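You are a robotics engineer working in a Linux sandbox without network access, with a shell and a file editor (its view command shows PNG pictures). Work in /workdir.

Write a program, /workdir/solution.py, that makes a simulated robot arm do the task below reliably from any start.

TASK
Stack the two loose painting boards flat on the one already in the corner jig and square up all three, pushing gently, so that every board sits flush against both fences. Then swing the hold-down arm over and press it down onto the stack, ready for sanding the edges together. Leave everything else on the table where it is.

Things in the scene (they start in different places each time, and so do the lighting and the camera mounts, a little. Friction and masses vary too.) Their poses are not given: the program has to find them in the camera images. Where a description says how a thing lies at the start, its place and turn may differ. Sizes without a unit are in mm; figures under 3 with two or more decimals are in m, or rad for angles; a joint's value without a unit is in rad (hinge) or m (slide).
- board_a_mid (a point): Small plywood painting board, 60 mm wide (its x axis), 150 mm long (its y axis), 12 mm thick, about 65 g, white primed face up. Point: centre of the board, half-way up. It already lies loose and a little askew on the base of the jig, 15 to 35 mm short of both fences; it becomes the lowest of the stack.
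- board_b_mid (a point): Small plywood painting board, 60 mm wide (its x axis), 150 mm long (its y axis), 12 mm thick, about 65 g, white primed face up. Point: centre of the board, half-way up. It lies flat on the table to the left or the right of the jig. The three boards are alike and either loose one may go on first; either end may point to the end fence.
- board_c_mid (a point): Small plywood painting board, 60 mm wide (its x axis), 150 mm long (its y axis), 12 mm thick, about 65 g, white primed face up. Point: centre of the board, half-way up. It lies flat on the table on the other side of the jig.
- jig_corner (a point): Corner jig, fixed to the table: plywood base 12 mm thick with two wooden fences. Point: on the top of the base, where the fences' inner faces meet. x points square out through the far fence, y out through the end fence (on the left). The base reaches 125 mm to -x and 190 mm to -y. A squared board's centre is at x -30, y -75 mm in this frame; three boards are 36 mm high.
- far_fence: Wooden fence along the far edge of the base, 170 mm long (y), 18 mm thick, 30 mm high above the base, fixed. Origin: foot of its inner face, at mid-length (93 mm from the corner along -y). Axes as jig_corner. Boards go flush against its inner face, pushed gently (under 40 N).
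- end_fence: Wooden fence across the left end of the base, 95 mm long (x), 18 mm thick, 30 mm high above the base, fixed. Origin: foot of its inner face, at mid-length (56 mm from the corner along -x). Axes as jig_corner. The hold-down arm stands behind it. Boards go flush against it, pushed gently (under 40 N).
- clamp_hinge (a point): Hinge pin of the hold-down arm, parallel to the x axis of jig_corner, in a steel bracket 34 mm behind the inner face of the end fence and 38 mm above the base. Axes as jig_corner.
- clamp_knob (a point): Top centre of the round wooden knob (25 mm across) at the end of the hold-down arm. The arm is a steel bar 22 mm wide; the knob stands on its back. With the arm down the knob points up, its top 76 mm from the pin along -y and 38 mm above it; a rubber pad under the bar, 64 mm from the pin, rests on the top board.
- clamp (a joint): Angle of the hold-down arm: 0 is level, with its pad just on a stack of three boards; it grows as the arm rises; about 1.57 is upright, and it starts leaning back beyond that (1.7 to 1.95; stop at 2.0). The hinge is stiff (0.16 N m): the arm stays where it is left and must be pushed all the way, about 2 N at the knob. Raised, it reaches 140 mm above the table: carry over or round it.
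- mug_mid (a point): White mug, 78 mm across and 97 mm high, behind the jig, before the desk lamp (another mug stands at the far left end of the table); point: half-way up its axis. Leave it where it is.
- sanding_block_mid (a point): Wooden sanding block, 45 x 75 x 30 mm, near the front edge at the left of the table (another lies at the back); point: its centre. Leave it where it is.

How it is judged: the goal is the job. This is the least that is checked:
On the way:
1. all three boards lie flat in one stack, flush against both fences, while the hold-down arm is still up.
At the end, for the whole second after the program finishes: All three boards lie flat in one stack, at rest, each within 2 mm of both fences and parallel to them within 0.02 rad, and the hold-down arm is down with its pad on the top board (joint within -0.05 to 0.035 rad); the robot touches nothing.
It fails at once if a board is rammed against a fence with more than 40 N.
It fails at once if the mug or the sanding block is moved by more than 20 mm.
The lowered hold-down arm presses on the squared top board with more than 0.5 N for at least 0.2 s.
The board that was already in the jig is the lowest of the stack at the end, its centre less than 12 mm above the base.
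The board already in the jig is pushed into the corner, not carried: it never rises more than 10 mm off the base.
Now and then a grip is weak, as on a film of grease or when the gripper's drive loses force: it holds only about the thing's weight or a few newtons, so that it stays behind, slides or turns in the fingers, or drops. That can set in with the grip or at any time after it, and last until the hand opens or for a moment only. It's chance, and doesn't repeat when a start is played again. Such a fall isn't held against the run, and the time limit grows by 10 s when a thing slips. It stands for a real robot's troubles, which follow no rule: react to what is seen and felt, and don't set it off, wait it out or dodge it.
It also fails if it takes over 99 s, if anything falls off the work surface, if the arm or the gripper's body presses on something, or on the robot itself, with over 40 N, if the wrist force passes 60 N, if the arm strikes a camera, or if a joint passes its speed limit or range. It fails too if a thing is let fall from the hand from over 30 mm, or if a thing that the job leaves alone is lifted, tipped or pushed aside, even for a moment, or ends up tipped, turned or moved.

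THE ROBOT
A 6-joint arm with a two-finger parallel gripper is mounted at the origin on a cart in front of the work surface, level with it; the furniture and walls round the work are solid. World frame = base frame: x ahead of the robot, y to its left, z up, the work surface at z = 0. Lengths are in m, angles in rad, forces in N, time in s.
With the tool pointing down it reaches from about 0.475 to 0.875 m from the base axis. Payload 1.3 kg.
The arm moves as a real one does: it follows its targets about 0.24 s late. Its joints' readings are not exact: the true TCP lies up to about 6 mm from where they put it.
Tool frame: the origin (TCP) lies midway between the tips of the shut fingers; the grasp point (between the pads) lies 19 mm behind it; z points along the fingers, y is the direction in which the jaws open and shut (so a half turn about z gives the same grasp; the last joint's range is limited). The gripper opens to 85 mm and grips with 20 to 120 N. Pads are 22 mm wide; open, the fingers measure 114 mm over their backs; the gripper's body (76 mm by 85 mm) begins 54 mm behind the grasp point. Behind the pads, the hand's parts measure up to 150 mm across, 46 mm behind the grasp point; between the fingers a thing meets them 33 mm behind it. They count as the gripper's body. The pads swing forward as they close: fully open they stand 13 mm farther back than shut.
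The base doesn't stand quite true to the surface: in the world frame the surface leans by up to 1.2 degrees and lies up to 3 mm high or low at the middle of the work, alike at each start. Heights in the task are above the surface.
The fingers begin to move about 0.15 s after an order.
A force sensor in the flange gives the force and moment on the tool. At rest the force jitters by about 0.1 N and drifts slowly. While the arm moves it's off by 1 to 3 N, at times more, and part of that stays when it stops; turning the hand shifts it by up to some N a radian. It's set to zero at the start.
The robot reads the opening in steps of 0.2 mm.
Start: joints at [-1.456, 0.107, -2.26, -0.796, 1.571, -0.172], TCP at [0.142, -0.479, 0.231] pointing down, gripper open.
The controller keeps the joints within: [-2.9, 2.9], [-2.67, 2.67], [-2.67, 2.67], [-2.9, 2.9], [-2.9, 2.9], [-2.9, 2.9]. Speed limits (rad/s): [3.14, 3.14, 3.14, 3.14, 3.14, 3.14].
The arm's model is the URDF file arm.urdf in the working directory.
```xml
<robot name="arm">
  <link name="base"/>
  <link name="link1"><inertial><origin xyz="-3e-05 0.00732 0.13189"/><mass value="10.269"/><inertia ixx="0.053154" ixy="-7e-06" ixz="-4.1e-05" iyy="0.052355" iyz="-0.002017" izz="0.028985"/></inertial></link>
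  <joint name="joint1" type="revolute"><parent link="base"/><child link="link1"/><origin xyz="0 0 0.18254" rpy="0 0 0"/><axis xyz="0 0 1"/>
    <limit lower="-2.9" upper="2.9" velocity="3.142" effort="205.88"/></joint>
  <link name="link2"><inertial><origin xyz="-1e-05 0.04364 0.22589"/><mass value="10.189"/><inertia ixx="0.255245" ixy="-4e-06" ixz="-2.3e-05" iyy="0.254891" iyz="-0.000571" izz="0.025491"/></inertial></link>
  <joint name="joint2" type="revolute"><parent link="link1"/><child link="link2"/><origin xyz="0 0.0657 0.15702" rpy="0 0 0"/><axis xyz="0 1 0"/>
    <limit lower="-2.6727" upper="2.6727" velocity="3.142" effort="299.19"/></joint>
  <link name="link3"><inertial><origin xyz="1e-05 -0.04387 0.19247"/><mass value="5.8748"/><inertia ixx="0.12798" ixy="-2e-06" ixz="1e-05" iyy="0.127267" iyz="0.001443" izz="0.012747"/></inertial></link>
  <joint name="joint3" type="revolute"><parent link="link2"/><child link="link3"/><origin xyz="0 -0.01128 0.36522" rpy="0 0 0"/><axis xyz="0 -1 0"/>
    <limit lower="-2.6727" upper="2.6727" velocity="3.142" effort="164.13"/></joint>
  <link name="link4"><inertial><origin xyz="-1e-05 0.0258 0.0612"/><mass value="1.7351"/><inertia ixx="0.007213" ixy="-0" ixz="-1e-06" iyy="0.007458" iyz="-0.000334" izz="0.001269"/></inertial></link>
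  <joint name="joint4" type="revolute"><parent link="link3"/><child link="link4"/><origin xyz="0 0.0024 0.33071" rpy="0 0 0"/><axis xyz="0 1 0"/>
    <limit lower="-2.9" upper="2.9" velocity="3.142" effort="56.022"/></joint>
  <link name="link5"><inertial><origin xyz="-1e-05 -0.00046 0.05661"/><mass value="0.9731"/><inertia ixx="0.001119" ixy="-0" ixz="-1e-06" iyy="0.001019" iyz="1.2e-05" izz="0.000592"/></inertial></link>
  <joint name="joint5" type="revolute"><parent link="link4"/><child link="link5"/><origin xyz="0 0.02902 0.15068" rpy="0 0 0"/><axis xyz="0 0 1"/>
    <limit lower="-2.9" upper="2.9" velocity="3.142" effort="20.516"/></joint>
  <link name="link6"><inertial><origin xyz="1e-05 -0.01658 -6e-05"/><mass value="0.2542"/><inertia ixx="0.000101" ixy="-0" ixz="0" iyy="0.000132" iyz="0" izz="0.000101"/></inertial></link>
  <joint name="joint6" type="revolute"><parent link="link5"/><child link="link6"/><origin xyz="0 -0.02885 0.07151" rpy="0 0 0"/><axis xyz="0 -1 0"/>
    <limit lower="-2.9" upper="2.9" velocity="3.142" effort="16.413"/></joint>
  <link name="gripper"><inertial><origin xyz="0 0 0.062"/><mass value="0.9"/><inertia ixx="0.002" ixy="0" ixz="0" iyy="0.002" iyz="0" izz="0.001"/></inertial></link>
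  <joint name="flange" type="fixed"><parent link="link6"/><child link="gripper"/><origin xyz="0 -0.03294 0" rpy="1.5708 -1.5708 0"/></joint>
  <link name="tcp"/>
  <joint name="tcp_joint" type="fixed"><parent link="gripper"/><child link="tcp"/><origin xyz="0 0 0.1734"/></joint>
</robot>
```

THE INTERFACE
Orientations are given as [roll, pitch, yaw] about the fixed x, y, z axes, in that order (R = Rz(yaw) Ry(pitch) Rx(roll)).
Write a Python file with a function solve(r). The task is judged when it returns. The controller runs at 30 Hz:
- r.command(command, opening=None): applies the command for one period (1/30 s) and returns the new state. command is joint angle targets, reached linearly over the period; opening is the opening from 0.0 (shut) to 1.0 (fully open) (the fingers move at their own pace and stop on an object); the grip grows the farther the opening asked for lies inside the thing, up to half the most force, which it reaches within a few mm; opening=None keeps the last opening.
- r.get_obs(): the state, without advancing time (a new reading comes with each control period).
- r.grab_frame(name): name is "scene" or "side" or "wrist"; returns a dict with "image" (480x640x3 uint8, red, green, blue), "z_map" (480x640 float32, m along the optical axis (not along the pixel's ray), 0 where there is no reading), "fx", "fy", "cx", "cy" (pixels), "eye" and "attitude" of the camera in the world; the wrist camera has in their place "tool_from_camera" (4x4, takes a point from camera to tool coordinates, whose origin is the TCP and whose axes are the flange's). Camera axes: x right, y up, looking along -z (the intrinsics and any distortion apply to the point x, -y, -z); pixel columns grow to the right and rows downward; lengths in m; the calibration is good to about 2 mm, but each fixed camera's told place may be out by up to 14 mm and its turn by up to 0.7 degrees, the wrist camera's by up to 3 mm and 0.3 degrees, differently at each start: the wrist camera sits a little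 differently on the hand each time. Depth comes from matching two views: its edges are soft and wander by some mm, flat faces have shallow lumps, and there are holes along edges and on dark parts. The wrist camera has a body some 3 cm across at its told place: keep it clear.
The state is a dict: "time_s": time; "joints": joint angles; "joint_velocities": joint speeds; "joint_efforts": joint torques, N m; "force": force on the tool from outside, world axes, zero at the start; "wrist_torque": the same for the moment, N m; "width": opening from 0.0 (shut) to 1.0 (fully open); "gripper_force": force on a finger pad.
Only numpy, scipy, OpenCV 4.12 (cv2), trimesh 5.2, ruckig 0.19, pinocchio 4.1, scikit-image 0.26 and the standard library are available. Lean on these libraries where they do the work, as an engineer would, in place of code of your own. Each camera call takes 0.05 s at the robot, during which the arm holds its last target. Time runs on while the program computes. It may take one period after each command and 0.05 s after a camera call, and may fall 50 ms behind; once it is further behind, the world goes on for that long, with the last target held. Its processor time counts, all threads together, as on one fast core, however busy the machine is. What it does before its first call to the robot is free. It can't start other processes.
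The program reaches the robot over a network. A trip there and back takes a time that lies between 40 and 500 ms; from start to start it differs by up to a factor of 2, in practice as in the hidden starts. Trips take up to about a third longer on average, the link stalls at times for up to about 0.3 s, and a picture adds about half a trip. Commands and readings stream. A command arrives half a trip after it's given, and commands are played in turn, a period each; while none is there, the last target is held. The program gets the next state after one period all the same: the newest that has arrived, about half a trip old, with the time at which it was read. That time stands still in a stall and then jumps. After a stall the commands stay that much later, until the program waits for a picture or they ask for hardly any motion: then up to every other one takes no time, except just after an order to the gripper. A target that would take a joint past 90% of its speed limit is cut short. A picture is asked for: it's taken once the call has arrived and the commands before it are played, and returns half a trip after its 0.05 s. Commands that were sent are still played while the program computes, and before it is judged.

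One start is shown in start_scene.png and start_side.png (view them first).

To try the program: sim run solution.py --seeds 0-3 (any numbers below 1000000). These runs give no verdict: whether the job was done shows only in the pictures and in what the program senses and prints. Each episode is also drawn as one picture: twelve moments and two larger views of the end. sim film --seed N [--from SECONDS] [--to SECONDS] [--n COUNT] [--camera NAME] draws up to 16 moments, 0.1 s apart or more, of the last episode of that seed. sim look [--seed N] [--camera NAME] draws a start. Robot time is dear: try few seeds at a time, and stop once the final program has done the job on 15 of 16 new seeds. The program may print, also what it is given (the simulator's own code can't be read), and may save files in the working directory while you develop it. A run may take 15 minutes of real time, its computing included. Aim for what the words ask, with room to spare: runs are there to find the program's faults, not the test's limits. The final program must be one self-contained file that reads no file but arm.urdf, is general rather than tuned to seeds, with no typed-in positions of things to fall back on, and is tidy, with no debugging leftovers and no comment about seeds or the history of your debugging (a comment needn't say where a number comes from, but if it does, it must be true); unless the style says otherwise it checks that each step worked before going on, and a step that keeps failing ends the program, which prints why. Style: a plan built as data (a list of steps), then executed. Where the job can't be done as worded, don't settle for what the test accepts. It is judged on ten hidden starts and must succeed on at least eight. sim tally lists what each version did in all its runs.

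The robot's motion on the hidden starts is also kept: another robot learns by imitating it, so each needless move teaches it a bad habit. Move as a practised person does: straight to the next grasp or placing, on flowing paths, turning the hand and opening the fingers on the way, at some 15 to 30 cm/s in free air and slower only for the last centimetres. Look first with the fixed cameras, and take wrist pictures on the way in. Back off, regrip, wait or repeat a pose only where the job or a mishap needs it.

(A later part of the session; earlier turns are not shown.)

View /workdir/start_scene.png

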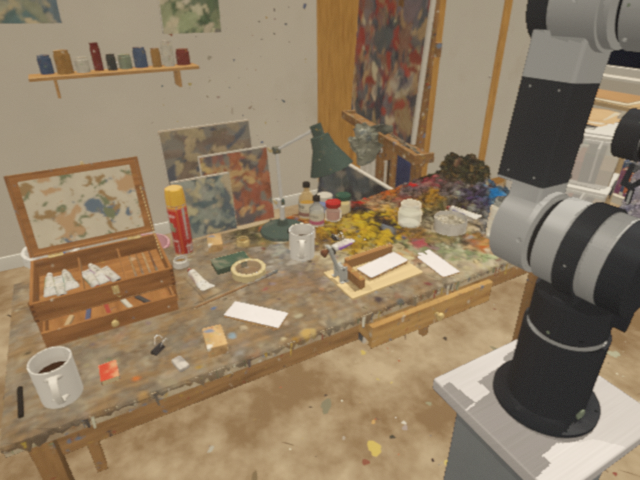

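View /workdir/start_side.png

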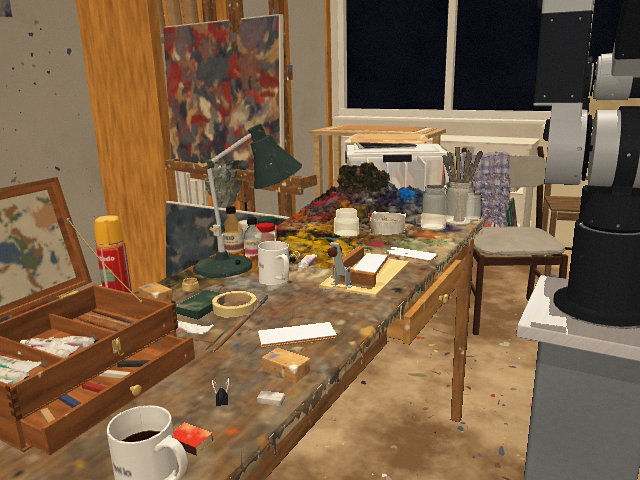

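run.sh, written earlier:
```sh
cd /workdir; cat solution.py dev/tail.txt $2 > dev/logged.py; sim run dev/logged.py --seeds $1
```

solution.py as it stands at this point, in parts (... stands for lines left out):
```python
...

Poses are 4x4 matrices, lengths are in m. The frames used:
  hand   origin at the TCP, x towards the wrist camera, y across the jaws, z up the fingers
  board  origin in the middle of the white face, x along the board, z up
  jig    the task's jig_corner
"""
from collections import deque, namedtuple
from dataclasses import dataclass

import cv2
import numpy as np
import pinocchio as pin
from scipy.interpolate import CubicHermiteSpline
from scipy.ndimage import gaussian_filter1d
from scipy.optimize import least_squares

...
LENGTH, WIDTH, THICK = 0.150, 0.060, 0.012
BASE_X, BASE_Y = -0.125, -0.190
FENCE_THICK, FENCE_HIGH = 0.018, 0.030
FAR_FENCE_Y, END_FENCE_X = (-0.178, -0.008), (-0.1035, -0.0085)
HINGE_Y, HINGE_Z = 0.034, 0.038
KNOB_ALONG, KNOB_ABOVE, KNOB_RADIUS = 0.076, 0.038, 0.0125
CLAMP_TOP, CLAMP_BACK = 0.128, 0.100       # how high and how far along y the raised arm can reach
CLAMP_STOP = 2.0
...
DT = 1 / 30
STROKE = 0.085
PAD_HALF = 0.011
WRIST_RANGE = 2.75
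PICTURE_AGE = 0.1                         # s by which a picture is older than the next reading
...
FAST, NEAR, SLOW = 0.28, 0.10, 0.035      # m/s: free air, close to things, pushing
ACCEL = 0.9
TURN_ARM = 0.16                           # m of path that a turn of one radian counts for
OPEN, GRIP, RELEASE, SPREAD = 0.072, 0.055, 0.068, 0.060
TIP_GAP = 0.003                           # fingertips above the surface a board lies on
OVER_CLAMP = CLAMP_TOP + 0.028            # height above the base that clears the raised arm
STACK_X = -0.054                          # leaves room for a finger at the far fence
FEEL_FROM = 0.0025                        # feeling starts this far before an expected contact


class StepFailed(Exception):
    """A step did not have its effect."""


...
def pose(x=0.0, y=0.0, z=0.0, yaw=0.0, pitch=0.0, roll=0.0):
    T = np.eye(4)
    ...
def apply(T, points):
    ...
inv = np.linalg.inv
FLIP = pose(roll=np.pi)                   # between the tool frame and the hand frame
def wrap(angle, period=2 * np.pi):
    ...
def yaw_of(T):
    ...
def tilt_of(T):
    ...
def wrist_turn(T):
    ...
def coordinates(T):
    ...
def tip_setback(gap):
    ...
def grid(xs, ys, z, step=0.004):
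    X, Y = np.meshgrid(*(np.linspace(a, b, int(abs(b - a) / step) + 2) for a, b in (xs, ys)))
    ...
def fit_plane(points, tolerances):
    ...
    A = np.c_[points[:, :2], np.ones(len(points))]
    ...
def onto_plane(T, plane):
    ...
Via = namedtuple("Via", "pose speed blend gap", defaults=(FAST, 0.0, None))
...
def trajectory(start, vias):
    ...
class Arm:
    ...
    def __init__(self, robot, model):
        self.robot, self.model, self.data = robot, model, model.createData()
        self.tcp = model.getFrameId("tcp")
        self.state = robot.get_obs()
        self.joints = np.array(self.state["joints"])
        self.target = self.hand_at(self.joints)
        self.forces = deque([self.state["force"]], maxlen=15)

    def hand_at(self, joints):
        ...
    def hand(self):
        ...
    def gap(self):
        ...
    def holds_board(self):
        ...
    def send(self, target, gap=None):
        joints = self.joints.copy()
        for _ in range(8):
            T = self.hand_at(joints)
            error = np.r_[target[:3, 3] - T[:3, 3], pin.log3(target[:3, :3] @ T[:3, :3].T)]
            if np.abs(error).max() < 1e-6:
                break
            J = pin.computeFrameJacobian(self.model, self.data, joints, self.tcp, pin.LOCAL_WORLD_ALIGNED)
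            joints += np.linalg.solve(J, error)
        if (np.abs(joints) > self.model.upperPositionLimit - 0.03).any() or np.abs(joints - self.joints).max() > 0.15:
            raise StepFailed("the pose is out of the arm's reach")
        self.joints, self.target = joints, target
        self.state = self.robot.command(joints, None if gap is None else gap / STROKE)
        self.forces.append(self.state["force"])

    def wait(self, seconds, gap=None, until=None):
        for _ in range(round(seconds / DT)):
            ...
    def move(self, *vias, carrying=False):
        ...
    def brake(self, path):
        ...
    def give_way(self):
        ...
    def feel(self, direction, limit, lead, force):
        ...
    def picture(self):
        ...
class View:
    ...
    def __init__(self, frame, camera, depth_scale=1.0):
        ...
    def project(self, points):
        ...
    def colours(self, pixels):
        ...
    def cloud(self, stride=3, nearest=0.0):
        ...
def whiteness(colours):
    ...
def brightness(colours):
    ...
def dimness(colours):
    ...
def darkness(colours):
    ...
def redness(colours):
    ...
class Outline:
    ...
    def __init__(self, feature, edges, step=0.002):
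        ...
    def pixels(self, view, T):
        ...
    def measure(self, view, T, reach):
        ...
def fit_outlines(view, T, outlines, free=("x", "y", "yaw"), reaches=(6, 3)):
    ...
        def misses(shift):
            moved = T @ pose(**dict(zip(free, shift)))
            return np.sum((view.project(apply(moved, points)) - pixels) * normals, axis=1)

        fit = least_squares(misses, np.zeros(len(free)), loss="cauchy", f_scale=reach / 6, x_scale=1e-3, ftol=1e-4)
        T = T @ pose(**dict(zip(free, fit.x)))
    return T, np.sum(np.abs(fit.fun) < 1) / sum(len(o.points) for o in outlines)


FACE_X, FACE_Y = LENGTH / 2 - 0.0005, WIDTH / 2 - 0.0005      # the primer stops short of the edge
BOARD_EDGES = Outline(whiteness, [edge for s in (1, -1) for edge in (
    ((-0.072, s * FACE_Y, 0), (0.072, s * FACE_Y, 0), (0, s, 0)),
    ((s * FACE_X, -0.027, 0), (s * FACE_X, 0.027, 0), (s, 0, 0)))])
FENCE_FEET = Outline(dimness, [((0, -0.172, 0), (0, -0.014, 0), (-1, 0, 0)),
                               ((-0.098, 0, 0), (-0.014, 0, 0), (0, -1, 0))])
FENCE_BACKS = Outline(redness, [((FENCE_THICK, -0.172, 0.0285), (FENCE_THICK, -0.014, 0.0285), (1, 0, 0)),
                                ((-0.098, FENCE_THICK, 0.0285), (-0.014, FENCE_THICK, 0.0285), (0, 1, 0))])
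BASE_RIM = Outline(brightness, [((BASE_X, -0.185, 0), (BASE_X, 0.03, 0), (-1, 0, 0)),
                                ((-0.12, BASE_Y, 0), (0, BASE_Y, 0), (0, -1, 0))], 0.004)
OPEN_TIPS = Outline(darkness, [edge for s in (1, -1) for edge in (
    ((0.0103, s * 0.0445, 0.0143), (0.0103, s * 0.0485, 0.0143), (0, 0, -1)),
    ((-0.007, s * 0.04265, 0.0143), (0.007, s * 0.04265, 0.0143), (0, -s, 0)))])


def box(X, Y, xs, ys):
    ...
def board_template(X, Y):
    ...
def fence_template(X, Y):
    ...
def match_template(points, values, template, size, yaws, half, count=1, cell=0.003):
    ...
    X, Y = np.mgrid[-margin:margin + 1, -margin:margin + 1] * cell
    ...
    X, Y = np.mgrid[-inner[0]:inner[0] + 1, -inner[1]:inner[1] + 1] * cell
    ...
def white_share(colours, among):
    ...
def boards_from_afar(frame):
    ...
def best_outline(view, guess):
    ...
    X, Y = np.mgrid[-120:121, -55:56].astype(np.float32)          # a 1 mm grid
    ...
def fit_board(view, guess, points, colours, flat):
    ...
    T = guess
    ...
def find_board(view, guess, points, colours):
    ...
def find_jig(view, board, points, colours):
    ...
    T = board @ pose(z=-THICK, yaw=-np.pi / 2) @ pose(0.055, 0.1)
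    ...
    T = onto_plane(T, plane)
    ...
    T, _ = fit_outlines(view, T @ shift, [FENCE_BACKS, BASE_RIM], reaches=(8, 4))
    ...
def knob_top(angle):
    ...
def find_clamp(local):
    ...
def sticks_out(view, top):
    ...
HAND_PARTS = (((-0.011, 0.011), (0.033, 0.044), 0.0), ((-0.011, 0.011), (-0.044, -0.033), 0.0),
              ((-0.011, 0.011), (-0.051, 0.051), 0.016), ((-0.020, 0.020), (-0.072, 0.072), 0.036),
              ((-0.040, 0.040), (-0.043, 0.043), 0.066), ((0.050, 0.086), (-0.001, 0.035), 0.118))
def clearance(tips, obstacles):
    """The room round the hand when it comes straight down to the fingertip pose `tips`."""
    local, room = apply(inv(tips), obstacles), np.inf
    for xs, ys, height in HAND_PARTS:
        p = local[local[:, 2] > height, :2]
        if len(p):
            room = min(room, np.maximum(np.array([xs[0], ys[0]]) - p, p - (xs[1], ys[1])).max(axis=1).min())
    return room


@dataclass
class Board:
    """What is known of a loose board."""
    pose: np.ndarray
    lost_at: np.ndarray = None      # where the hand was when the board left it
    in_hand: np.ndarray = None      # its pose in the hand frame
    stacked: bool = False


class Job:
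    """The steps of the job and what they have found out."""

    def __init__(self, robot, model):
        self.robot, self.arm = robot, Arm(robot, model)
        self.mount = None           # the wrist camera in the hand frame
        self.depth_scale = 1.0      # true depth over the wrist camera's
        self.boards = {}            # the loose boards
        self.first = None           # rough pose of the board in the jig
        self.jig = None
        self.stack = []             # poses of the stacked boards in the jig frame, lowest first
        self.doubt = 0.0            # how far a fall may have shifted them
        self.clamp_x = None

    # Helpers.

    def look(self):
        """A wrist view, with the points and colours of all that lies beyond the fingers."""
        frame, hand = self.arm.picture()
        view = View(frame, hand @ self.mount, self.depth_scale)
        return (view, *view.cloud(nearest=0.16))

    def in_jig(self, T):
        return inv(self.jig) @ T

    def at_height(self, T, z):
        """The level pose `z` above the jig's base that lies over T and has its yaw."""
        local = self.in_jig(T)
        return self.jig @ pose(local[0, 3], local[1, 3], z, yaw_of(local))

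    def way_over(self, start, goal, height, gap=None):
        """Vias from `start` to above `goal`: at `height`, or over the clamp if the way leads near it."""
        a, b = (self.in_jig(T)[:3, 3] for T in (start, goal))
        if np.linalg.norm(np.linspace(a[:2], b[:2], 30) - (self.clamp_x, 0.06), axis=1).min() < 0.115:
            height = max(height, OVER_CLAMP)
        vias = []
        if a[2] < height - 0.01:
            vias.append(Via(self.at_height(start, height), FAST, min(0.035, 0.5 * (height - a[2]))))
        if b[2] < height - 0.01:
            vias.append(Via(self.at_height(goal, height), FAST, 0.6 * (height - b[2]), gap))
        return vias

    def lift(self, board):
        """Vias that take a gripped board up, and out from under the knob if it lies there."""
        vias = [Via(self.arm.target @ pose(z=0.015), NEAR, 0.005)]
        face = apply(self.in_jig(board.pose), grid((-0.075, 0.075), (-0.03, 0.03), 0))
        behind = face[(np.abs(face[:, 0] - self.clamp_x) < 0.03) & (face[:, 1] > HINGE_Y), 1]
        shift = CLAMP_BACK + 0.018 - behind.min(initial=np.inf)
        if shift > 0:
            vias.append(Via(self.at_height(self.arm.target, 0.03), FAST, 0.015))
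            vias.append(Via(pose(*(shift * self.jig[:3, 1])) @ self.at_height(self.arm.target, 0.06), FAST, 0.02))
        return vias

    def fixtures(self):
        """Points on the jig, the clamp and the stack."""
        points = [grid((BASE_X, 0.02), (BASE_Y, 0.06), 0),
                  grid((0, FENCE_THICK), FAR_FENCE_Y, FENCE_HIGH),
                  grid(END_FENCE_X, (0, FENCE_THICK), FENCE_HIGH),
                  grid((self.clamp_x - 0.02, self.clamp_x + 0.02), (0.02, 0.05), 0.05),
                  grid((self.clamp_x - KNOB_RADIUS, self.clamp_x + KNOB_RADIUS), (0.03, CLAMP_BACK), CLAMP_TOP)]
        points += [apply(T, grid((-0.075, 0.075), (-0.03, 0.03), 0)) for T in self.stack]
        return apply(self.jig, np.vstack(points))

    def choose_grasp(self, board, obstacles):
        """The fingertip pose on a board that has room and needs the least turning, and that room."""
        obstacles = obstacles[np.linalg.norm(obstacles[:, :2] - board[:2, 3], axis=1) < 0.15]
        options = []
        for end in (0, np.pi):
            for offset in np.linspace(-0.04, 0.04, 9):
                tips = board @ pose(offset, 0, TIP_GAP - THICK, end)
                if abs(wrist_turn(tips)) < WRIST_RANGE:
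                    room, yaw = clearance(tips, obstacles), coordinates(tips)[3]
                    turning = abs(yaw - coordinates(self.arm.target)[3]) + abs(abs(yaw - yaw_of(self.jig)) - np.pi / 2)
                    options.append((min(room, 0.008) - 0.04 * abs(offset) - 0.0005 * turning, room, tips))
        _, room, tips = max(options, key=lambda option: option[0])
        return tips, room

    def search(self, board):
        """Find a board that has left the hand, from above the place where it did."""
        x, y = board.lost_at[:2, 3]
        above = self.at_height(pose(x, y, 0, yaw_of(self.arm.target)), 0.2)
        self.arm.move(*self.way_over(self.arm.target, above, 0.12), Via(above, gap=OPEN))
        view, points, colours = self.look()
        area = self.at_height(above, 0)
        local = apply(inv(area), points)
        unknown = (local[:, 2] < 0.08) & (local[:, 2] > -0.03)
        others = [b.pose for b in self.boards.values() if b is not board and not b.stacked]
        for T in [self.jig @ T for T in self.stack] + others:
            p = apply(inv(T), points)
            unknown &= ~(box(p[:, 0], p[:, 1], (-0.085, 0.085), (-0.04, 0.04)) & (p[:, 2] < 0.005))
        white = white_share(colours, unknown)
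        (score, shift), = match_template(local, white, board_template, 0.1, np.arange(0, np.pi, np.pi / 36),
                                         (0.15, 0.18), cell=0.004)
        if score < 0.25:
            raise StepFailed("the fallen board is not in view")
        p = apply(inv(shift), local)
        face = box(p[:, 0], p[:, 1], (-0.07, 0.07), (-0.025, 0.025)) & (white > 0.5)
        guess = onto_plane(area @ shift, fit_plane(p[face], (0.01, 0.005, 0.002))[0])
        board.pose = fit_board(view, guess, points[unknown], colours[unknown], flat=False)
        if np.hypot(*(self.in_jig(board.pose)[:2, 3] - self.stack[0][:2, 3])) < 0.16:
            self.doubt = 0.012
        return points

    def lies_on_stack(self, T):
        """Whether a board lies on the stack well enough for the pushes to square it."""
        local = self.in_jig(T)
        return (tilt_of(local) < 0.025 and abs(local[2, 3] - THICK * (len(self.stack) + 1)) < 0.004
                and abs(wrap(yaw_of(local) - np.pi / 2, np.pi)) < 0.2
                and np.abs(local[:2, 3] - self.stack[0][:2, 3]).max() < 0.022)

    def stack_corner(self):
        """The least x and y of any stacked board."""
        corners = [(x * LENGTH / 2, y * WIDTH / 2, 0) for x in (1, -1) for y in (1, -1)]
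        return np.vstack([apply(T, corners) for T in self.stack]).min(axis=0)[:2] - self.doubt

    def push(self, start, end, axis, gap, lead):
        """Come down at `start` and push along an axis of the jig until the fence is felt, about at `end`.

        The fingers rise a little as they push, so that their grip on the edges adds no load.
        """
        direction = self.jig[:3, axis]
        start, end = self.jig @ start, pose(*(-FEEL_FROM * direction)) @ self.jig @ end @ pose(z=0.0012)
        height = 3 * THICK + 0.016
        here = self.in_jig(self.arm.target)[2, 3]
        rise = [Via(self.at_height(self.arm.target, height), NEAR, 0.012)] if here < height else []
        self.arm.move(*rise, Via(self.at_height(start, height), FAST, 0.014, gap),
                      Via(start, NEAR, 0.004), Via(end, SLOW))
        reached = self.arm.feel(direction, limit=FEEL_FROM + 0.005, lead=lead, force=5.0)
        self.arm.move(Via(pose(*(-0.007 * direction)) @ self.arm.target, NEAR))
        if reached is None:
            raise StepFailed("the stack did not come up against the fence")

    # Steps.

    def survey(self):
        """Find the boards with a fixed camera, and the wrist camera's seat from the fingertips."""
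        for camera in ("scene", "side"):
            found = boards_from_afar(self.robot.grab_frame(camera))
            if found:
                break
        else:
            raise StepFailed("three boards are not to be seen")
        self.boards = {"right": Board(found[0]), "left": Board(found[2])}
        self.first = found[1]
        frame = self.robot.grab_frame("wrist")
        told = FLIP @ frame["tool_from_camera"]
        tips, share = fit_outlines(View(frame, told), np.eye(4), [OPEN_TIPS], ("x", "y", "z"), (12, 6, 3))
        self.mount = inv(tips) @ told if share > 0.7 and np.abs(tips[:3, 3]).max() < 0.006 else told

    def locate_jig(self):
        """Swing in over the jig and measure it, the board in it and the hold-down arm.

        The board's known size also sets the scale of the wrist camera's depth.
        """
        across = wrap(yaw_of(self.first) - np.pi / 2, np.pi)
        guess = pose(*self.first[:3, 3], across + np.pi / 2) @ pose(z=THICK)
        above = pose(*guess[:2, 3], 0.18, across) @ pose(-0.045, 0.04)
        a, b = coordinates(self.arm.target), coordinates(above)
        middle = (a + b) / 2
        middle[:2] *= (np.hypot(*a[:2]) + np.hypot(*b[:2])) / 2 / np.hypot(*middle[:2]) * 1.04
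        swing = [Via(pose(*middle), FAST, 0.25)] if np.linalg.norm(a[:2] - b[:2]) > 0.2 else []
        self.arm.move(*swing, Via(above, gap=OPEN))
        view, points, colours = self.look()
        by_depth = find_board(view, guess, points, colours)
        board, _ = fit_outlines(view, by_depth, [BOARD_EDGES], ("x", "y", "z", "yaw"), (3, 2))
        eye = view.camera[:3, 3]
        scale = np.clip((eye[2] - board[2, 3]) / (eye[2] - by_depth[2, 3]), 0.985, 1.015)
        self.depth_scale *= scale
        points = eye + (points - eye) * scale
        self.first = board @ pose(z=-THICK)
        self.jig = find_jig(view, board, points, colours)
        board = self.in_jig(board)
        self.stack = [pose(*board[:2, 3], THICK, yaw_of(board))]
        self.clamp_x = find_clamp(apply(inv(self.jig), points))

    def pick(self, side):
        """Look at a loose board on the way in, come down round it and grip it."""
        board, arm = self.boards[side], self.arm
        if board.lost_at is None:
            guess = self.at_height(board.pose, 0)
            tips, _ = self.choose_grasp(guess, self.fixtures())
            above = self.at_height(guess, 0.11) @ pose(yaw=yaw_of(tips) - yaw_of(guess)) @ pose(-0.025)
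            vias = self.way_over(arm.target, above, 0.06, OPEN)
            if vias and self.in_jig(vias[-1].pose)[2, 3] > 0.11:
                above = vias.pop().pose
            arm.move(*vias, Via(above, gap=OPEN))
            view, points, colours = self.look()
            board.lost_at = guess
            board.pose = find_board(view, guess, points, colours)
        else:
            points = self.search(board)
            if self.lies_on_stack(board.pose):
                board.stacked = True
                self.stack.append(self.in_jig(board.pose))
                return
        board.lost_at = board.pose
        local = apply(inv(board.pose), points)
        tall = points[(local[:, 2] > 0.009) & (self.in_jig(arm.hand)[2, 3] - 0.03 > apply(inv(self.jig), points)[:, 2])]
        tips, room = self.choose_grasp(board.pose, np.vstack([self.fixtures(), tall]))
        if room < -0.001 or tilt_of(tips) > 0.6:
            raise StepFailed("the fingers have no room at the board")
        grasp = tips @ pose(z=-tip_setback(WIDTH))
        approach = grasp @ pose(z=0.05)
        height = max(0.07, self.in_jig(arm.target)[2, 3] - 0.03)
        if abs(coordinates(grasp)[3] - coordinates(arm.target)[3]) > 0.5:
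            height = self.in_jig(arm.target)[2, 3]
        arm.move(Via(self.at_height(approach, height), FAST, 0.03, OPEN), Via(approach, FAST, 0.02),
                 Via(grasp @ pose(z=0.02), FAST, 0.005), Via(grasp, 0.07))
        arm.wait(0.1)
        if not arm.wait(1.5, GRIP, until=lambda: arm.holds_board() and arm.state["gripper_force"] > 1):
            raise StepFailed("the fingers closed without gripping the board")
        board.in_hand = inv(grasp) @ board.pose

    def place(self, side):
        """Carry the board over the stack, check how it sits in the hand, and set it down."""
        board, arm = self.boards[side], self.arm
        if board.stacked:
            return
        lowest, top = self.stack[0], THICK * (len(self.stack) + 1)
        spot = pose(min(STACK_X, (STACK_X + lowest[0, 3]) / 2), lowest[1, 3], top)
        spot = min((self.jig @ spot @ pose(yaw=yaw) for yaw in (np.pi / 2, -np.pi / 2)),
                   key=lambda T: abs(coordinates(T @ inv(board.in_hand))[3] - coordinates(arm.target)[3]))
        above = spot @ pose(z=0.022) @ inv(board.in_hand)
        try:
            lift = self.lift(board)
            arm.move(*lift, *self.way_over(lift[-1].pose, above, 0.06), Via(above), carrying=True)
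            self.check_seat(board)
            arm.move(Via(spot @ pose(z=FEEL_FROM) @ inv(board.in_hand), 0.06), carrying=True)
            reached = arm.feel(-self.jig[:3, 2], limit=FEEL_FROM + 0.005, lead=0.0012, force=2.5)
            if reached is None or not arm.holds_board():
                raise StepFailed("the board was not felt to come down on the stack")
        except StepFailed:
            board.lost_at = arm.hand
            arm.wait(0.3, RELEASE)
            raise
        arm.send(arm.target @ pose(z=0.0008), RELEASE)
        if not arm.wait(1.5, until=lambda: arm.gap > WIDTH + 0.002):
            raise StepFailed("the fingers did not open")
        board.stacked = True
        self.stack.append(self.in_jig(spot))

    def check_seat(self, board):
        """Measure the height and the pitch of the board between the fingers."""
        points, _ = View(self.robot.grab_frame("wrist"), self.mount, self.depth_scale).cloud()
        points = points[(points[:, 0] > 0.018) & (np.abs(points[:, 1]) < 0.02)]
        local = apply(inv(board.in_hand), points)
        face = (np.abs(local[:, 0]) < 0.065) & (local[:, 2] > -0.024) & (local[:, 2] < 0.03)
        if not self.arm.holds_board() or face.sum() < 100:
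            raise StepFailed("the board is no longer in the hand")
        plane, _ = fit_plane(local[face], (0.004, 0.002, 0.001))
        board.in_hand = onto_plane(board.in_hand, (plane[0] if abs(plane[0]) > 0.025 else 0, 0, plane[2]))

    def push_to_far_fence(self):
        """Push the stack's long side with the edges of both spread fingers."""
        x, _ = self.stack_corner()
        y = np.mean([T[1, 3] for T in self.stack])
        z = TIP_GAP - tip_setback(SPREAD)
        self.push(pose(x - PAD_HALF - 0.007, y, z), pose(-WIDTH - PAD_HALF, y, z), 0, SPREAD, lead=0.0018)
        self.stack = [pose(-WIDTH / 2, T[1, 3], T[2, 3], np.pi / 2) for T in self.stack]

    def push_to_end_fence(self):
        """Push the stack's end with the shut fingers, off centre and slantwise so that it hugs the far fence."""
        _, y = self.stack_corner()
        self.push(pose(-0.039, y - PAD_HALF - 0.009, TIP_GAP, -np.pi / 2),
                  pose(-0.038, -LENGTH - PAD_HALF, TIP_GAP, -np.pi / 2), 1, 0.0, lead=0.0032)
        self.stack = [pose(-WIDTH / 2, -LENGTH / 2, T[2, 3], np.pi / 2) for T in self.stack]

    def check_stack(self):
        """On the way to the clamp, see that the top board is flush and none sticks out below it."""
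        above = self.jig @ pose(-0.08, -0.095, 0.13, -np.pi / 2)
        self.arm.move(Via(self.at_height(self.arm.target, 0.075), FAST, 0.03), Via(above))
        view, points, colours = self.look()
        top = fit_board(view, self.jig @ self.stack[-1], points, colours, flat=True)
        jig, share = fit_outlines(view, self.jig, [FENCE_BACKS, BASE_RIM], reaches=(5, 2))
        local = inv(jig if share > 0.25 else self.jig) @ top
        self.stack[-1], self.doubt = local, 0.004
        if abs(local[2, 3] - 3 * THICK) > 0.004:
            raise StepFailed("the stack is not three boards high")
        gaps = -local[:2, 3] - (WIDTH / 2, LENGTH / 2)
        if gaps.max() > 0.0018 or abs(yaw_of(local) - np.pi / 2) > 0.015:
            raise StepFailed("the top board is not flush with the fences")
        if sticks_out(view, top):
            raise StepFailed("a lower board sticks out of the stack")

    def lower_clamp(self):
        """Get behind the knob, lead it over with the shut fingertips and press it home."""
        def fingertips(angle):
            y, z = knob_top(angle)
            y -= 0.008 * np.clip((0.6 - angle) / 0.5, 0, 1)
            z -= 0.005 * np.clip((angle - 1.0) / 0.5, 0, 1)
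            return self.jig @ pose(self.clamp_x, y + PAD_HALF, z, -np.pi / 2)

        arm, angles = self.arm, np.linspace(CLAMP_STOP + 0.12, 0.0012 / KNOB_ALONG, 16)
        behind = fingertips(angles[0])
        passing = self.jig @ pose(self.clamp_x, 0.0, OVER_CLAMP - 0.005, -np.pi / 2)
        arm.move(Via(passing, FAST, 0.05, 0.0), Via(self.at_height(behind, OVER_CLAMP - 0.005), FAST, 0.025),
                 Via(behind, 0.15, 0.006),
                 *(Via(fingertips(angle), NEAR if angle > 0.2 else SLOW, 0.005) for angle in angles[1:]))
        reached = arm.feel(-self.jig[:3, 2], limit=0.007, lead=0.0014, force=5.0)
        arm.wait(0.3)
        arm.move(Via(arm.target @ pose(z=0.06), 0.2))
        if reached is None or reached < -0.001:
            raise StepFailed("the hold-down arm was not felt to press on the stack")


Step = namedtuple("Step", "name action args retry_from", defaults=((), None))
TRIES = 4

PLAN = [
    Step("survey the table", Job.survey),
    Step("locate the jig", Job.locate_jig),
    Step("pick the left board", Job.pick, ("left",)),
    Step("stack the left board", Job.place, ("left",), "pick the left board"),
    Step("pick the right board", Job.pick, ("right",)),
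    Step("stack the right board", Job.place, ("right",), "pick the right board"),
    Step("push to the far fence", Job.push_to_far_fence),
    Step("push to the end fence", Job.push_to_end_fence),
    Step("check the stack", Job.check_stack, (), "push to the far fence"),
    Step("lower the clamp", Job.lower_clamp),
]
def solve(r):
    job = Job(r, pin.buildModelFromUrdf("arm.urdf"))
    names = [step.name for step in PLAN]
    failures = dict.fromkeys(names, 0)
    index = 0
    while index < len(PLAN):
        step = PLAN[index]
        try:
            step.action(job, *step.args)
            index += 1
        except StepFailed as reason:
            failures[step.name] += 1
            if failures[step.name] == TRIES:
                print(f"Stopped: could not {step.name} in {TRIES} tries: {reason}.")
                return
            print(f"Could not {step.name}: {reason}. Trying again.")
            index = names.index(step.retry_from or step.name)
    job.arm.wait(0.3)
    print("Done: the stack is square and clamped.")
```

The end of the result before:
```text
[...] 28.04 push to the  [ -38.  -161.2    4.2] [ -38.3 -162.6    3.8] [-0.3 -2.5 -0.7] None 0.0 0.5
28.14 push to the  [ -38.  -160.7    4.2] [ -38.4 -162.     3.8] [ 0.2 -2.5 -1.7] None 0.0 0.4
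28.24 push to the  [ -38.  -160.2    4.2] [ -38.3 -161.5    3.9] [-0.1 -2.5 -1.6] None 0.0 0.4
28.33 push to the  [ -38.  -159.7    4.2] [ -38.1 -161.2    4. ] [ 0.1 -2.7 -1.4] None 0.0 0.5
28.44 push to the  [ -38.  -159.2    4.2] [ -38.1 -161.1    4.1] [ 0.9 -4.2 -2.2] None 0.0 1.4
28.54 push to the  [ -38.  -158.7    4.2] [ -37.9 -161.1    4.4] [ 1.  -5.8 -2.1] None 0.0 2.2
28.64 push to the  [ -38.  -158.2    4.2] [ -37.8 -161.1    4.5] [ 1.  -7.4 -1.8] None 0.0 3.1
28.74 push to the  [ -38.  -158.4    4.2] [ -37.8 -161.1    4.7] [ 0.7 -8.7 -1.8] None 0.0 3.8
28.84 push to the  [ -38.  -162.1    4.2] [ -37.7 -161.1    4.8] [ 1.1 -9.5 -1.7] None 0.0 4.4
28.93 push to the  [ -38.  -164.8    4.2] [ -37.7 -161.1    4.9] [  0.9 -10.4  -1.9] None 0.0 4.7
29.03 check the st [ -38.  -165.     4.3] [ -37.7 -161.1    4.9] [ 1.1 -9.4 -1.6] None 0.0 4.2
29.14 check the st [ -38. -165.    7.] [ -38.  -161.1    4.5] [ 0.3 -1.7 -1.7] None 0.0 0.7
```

```bash
cd /workdir; python - <<'E'
exec(open('dev/ed.py').read())
rep("FEEL_FROM = 0.0025 ","FEEL_FROM = 0.0022 ")
between("BASE_RIM = ","OPEN_TIPS",'''RIM_X, RIM_Y = BASE_X + 0.0003, BASE_Y + 0.0005               # the base's edges are eased
BASE_RIM = Outline(brightness, [((RIM_X, -0.185, 0), (RIM_X, 0.03, 0), (-1, 0, 0)),
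                                ((-0.12, RIM_Y, 0), (0, RIM_Y, 0), (0, -1, 0))], 0.004)
''')
rep("""        self.forces = deque([self.state["force"]], maxlen=15)
""","""        self.forces = deque([self.state["force"]], maxlen=15)
        self.last_held = self.target      # where the hand last was with a board in it
""")
rep("""        self.forces.append(self.state["force"])
""","""        self.forces.append(self.state["force"])
        if self.holds_board():
            self.last_held = self.hand
""")
rep("        self.clamp_x = None\n","        self.clamp_x = None\n        self.attempt = 0            # how often the current step has failed\n")
between("    def way_over(","    def lift(",'''    def safe_height(self, start, goal, height):
        """`height`, or one that clears the clamp if the straight way leads near it."""
        way = np.linspace(*(self.in_jig(T)[:2, 3] for T in (start, goal)), 30)
        return max(height, OVER_CLAMP) if np.linalg.norm(way - (self.clamp_x, 0.06), axis=1).min() < 0.14 else height

    def way_over(self, start, goal, gap=None):
        """The vias that lead from `start` to `goal` over what stands between them."""
        height = self.safe_height(start, goal, 0.06)
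        rise, fall = (height - self.in_jig(T)[2, 3] for T in (start, goal))
        vias = [Via(self.at_height(start, height), FAST, min(0.035, 0.5 * rise))] if rise > 0.01 else []
        if fall > 0.01:
            vias.append(Via(self.at_height(goal, height), FAST, 0.6 * fall, gap))
        return vias + [Via(goal, gap=gap)]

    def look_down_at(self, place, height):
        """Go to where the wrist camera has `place` in the middle of its view, and look."""
        above = place @ pose(-0.025)
        self.arm.move(*self.way_over(self.arm.target, self.at_height(above, self.safe_height(above, above, height)), OPEN))
        return self.look()

''')
between("    def choose_grasp(","    def search(",'''    def choose_grasp(self, board, obstacles):
        """The fingertip pose on a board that has room and needs the least turning, and that room."""
        table = apply(self.at_height(board, -THICK - 0.002), grid((-0.06, 0.06), (-0.06, 0.06), 0, 0.006))
        obstacles = np.vstack([table, obstacles[np.linalg.norm(obstacles[:, :2] - board[:2, 3], axis=1) < 0.15]])
        obstacles = obstacles[apply(inv(board), obstacles)[:, 2] > TIP_GAP - THICK]
        options = []
        for end, offset, shallow in product((0, np.pi), np.linspace(-0.04, 0.04, 9), (0, 0.0035)):
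            tips = board @ pose(offset, 0, TIP_GAP + shallow - THICK, end)
            if abs(wrist_turn(tips)) < WRIST_RANGE:
                yaw = coordinates(tips)[3]
                turning = abs(yaw - coordinates(self.arm.target)[3]) + abs(abs(yaw - yaw_of(self.jig)) - np.pi / 2)
                options.append((0.04 * abs(offset) + shallow + 0.0005 * turning, tips))
        best = (-np.inf, None, None)
        for cost, tips in sorted(options, key=lambda option: option[0]):
            if AMPLE_ROOM - cost > best[0]:
                room = clearance(tips, obstacles)
                best = max(best, (min(room, AMPLE_ROOM) - cost, tips, room), key=lambda option: option[0])
        return best[1:]

''')
rep("from dataclasses import dataclass\n","from dataclasses import dataclass\nfrom itertools import product\n")
rep("STACK_X = ","AMPLE_ROOM = 0.008                        # round the hand at a grasp\nSTACK_X = ")
between("        x, y = board.lost_at[:2, 3]","        local = apply(inv(area)",'''        area = self.at_height(board.lost_at, 0)
        fell_far = self.in_jig(board.lost_at)[2, 3] > 0.07
        view, points, colours = self.look_down_at(area, 0.12 + 0.06 * min(2, fell_far + self.attempt))
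''')
between("        if board.lost_at is None:","        else:\n            points = self.search",'''        if board.in_hand is not None:
            return
        if board.lost_at is None:
            guess = self.at_height(board.pose, 0)
            tips, _ = self.choose_grasp(guess, self.fixtures())
            board.lost_at = guess @ pose(yaw=yaw_of(tips) - yaw_of(guess))
            view, points, colours = self.look_down_at(board.lost_at, 0.11)
            board.pose = find_board(view, guess, points, colours)
''')
between("        board.lost_at = board.pose\n","        if room <",'''        tall = points[apply(inv(board.pose), points)[:, 2] > 0.009]
        tips, room = self.choose_grasp(board.pose, np.vstack([self.fixtures(), tall]))
        board.lost_at = tips
''')
between("        approach = grasp @","        arm.wait(0.1)",'''        approach = grasp @ pose(z=0.05)
        turning = abs(coordinates(grasp)[3] - coordinates(arm.target)[3]) > 0.5
        far = np.linalg.norm((approach - arm.target)[:2, 3]) > 0.045
        height = self.in_jig(arm.target)[2, 3] - (0 if turning or far else 0.03)
        arm.move(Via(self.at_height(approach, self.safe_height(arm.target, approach, height) if far else height),
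                     FAST, 0.03, OPEN),
                 Via(approach, FAST, 0.02), Via(grasp @ pose(z=0.02), FAST, 0.005), Via(grasp, 0.07))
''')
between("        try:\n            lift = ","        arm.send(arm.target @ pose(z=0.0008)",'''        over_stack = False
        try:
            lift = self.lift(board)
            arm.move(*lift, *self.way_over(lift[-1].pose, above), carrying=True)
            over_stack = True
            self.check_seat(board)
            arm.move(Via(spot @ pose(z=FEEL_FROM) @ inv(board.in_hand), 0.06), carrying=True)
            reached = arm.feel(-self.jig[:3, 2], limit=FEEL_FROM + 0.004, lead=0.0012, force=2.5)
            if reached is None or not arm.holds_board():
                raise StepFailed("the board was not felt to come down on the stack")
        except StepFailed:
            if over_stack or not arm.holds_board():
                board.lost_at, board.in_hand = arm.last_held, None
                arm.wait(0.25 if over_stack else DT, RELEASE)
            raise
''')
rep('"""Measure the height and the pitch of the board between the fingers."""','"""Measure how far the board has slid or turned between the fingers."""')
rep("""        face = (np.abs(local[:, 0]) < 0.065) & (local[:, 2] > -0.024) & (local[:, 2] < 0.03)
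""","""        face = (np.abs(local[:, 0]) < 0.065) & (local[:, 2] > -0.02) & (local[:, 2] < 0.03)
""")
rep("""else 0, 0, plane[2]))
""","""else 0, 0, plane[2]))
        end = np.percentile(local[np.abs(local[:, 2] - local[:, :2] @ plane[:2] - plane[2]) < 0.003, 0], 99)
        slid = end + 0.002 - LENGTH / 2
        if abs(slid) > 0.004 and end + board.in_hand[0, 3] < 0.1:
            board.in_hand = board.in_hand @ pose(slid)
""")
rep("pose(-0.045, 0.04)","pose(-0.045, 0.04 - 0.015 * self.attempt)")
rep("        arm.wait(0.3)\n        arm.move(Via(arm.target @ pose(z=0.06)","        arm.wait(0.2)\n        arm.move(Via(arm.target @ pose(z=0.06)")
rep("reached < -0.001:","reached < -0.0015:")
rep("    job.arm.wait(0.3)\n","")
rep("""        try:
            step.action""","""        job.attempt = failures[step.name]
        try:
            step.action""")
save()
E
cat > dev/drop.txt <<'E'

_cnt={}; _when={}
def HOOK(s,q,op):
    if s.step.startswith('stack the'):
        if not _when:
            import random; rr=random.Random(int(abs(s.fr[0][2]['eye'][0])*1e7)); _when.update({'stack the left board':rr.randint(22,80),'stack the right board':rr.randint(15,55)}); print('drop at',_when)
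        _cnt[s.step]=_cnt.get(s.step,0)+1
        if _cnt[s.step]==_when[s.step]: print('   drop at jig',np.round(_J[0].in_jig(_J[0].arm.target)[:3,3],3)); return 0.8
    return op
E
sh dev/run.sh 6-9 dev/drop.txt
```

```text
seed 6: ran (21.21 s, 0.18 s of it while the program computed)
  peaks (forces smoothed over 0.04 s; joint_speed as a share of its limit): {'wrist_N': 8.59, 'joint_speed': 0.75}
  printed:
        0.0 survey the table: 
        0.0 locate the jig: jig [0.5462 0.1013 0.0097] -0.044 n [ 0.0023 -0.0139] A [-0.0461 -0.0961] 0.028 clamp -0.0292
        4.0 pick the left board: [0.5127 0.3575 0.0116] 1.88 tilt 0.000 inhand [0.     0.     0.0142] room 0.1325
    drop at {'stack the left board': 67, 'stack the right board': 37}
       drop at jig [-0.054 -0.092  0.112]
        8.2 stack the left board: inhand None
    Could not stack the left board: the board slipped out of the fingers. Trying again.
       11.0 pick the left board: [0.4549 0.0064 0.0303] -1.58 tilt 0.353 inhand None room 0.0864
    Could not pick the left board: the pose is out of the arm's reach. Trying again.
       13.4 pick the left board: [0.4547 0.0071 0.0301] -1.58 tilt 0.351 inhand None room 0.0855
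    Could not pick the left board: the pose is out of the arm's reach. Trying again.
       15.4 pick the left board: [0.4551 0.0073 0.0296] -1.58 tilt 0.350 inhand None room 0.0683
    Could not pick the left board: the pose is out of the arm's reach. Trying again.
       17.6 pick the left board: [0.4551 0.0073 0.0296] -1.58 tilt 0.344 inhand None room 0.0855
    Stopped: could not pick the left board in 4 tries: the pose is out of the arm's reach.
    tag 503_229
seed 7: ran (45.16 s, 0.11 s of it while the program computed)
  peaks (forces smoothed over 0.04 s; joint_speed as a share of its limit): {'wrist_N': 15.74, 'joint_speed': 0.54}
  printed:
        0.0 survey the table: 
        0.0 locate the jig: jig [0.5919 0.1052 0.0093] -0.102 n [ 0.0068 -0.0103] A [-0.0575 -0.0929] 0.125 clamp -0.0303
        4.2 pick the left board: [0.4895 0.2604 0.0108] 0.02 tilt 0.000 inhand [0.     0.     0.0142] room 0.0269
    drop at {'stack the left board': 32, 'stack the right board': 45}
       drop at jig [-0.109  0.112  0.156]
        7.8 stack the left board: inhand None
    Could not stack the left board: the board slipped out of the fingers. Trying again.
        9.5 pick the left board: [0.4992 0.2268 0.0105] 0.16 tilt 0.001 inhand [0.     0.     0.0142] room 0.0056
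        feel err mm -1.92 dt 0.90 F [-1.8  0.5  2.6] grip 65.0 57.9
       13.3 stack the left board: inhand [-0.    -0.     0.014]
       18.2 pick the right board: [ 0.4839 -0.2197  0.0066] 1.74 tilt 0.000 inhand [ 0.     -0.      0.0142] room 0.0574
       drop at jig [-0.056 -0.098  0.059]
       22.3 stack the right board: inhand None
    Could not stack the right board: the board is no longer in the hand. Trying again.
       24.8 pick the right board: [0.5327 0.0151 0.0459] 1.48 tilt 0.007 inhand None room 0.0574
       26.2 stack the right board: inhand None
        feel err mm -1.12 dt 1.04 F [-5.3  0.4  4. ] grip 2.7 60.0
       26.2 push to the far fence: 
        feel err mm -0.23 dt 1.35 F [ 0.2 -5.3 -2.6] grip 3.2 0.0
       31.0 push to the end fence: 
       36.1 check the stack: top gaps [-0.1348 -0.5525  0.9834] yaw -0.0012
        feel err mm -1.7 dt 0.94 F [-4.5 -0.7  5.6] grip 3.6 0.0
       37.7 lower the clamp: 
    Done: the stack is square and clamped.
    tag 859_018
seed 8: ran (25.54 s, 0.23 s of it while the program computed)
  peaks (forces smoothed over 0.04 s; joint_speed as a share of its limit): {'wrist_N': 9.78, 'joint_speed': 0.33}
  printed:
        0.0 survey the table: 
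        0.0 locate the jig: jig [0.613  0.1878 0.0104] 0.117 n [ 0.0033 -0.0078] A [-0.0479 -0.0996] 0.037 clamp -0.0297
        4.4 pick the left board: [0.4947 0.4016 0.0123] 2.66 tilt 0.000 inhand [-0.      0.      0.0142] room 0.0443
    drop at {'stack the left board': 68, 'stack the right board': 54}
       drop at jig [-0.054 -0.097  0.109]
        8.3 stack the left board: inhand None
    Could not stack the left board: the board slipped out of the fingers. Trying again.
       11.0 pick the left board: [0.5885 0.0819 0.0334] -1.36 tilt 0.006 inhand None room 0.0443
       12.8 stack the left board: inhand None
       12.8 pick the right board: [ 0.4787 -0.2315  0.0065] 1.21 tilt 0.000 inhand [0.     0.     0.0142] room 0.0556
       drop at jig [-0.057 -0.107  0.06 ]
       17.0 stack the right board: inhand None
    Could not stack the right board: the board slipped out of the fingers. Trying again.
       20.0 pick the right board: [0.5398 0.0706 0.0375] -1.34 tilt 0.592 inhand None room -0.0045
    Could not pick the right board: the fingers have no room at the board. Trying again.
       21.4 pick the right board: [0.5395 0.0706 0.0364] -1.34 tilt 0.591 inhand None room -0.0043
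    Could not pick the right board: the fingers have no room at the board. Trying again.
       22.6 pick the right board: [0.5391 0.0709 0.036 ] -1.35 tilt 0.583 inhand None room -0.0047
    Could not pick the right board: the fingers have no room at the board. Trying again.
       23.8 pick the right board: [0.539  0.0709 0.0359] -1.34 tilt 0.583 inhand None room -0.0048
    Stopped: could not pick the right board in 4 tries: the fingers have no room at the board.
    tag 802_126
seed 9: ran (43.33 s, 0.15 s of it while the program computed)
  peaks (forces smoothed over 0.04 s; joint_speed as a share of its limit): {'wrist_N': 14.41, 'joint_speed': 0.53}
  printed:
        0.0 survey the table: 
        0.0 locate the jig: jig [0.5729 0.1458 0.0095] 0.117 n [-0.0004 -0.0105] A [-0.0511 -0.0922] 0.144 clamp -0.0302
        4.2 pick the left board: [0.5006 0.3343 0.011 ] 0.03 tilt 0.000 inhand [ 0.     -0.      0.0142] room 0.0206
    drop at {'stack the left board': 80, 'stack the right board': 21}
       drop at jig [-0.054 -0.092  0.035]
        8.0 stack the left board: inhand None
    Could not stack the left board: the board slipped out of the fingers. Trying again.
       11.6 pick the left board: [0.5255 0.0506 0.0326] -1.44 tilt 0.011 inhand None room 0.0206
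       13.3 stack the left board: inhand None
       13.3 pick the right board: [ 0.4777 -0.1765  0.0062] 1.69 tilt 0.000 inhand [ 0.     -0.      0.0142] room 0.1074
       drop at jig [-0.12  -0.276  0.06 ]
       17.1 stack the right board: inhand None
    Could not stack the right board: the board slipped out of the fingers. Trying again.
       18.5 pick the right board: [ 0.4861 -0.1364  0.0071] -1.46 tilt 0.012 inhand [0.     0.     0.0142] room 0.0691
        feel err mm -2.38 dt 0.77 F [-2.4  0.4  4.6] grip 64.6 57.9
       21.7 stack the right board: inhand [-0.     0.     0.014]
        feel err mm -3.28 dt 0.63 F [-6.8  0.2  5.2] grip 3.9 60.0
       25.2 push to the far fence: 
        feel err mm 0.27 dt 1.20 F [ 0.  -5.1 -1.4] grip 2.5 0.0
       29.6 push to the end fence: 
       34.5 check the stack: top gaps [-0.0481  0.4419  0.8493] yaw -0.0014
        feel err mm -2.11 dt 0.86 F [-3.7 -0.8  6.1] grip 3.3 0.0
       36.1 lower the clamp: 
    Done: the stack is square and clamped.
    tag 782_250
seed 6 drawn, picture: /workdir/pics/film_21_6.png
seed 7 drawn, picture: /workdir/pics/film_21_7.png
seed 8 drawn, picture: /workdir/pics/film_21_8.png
seed 9 drawn, picture: /workdir/pics/film_21_9.png
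4 run
```

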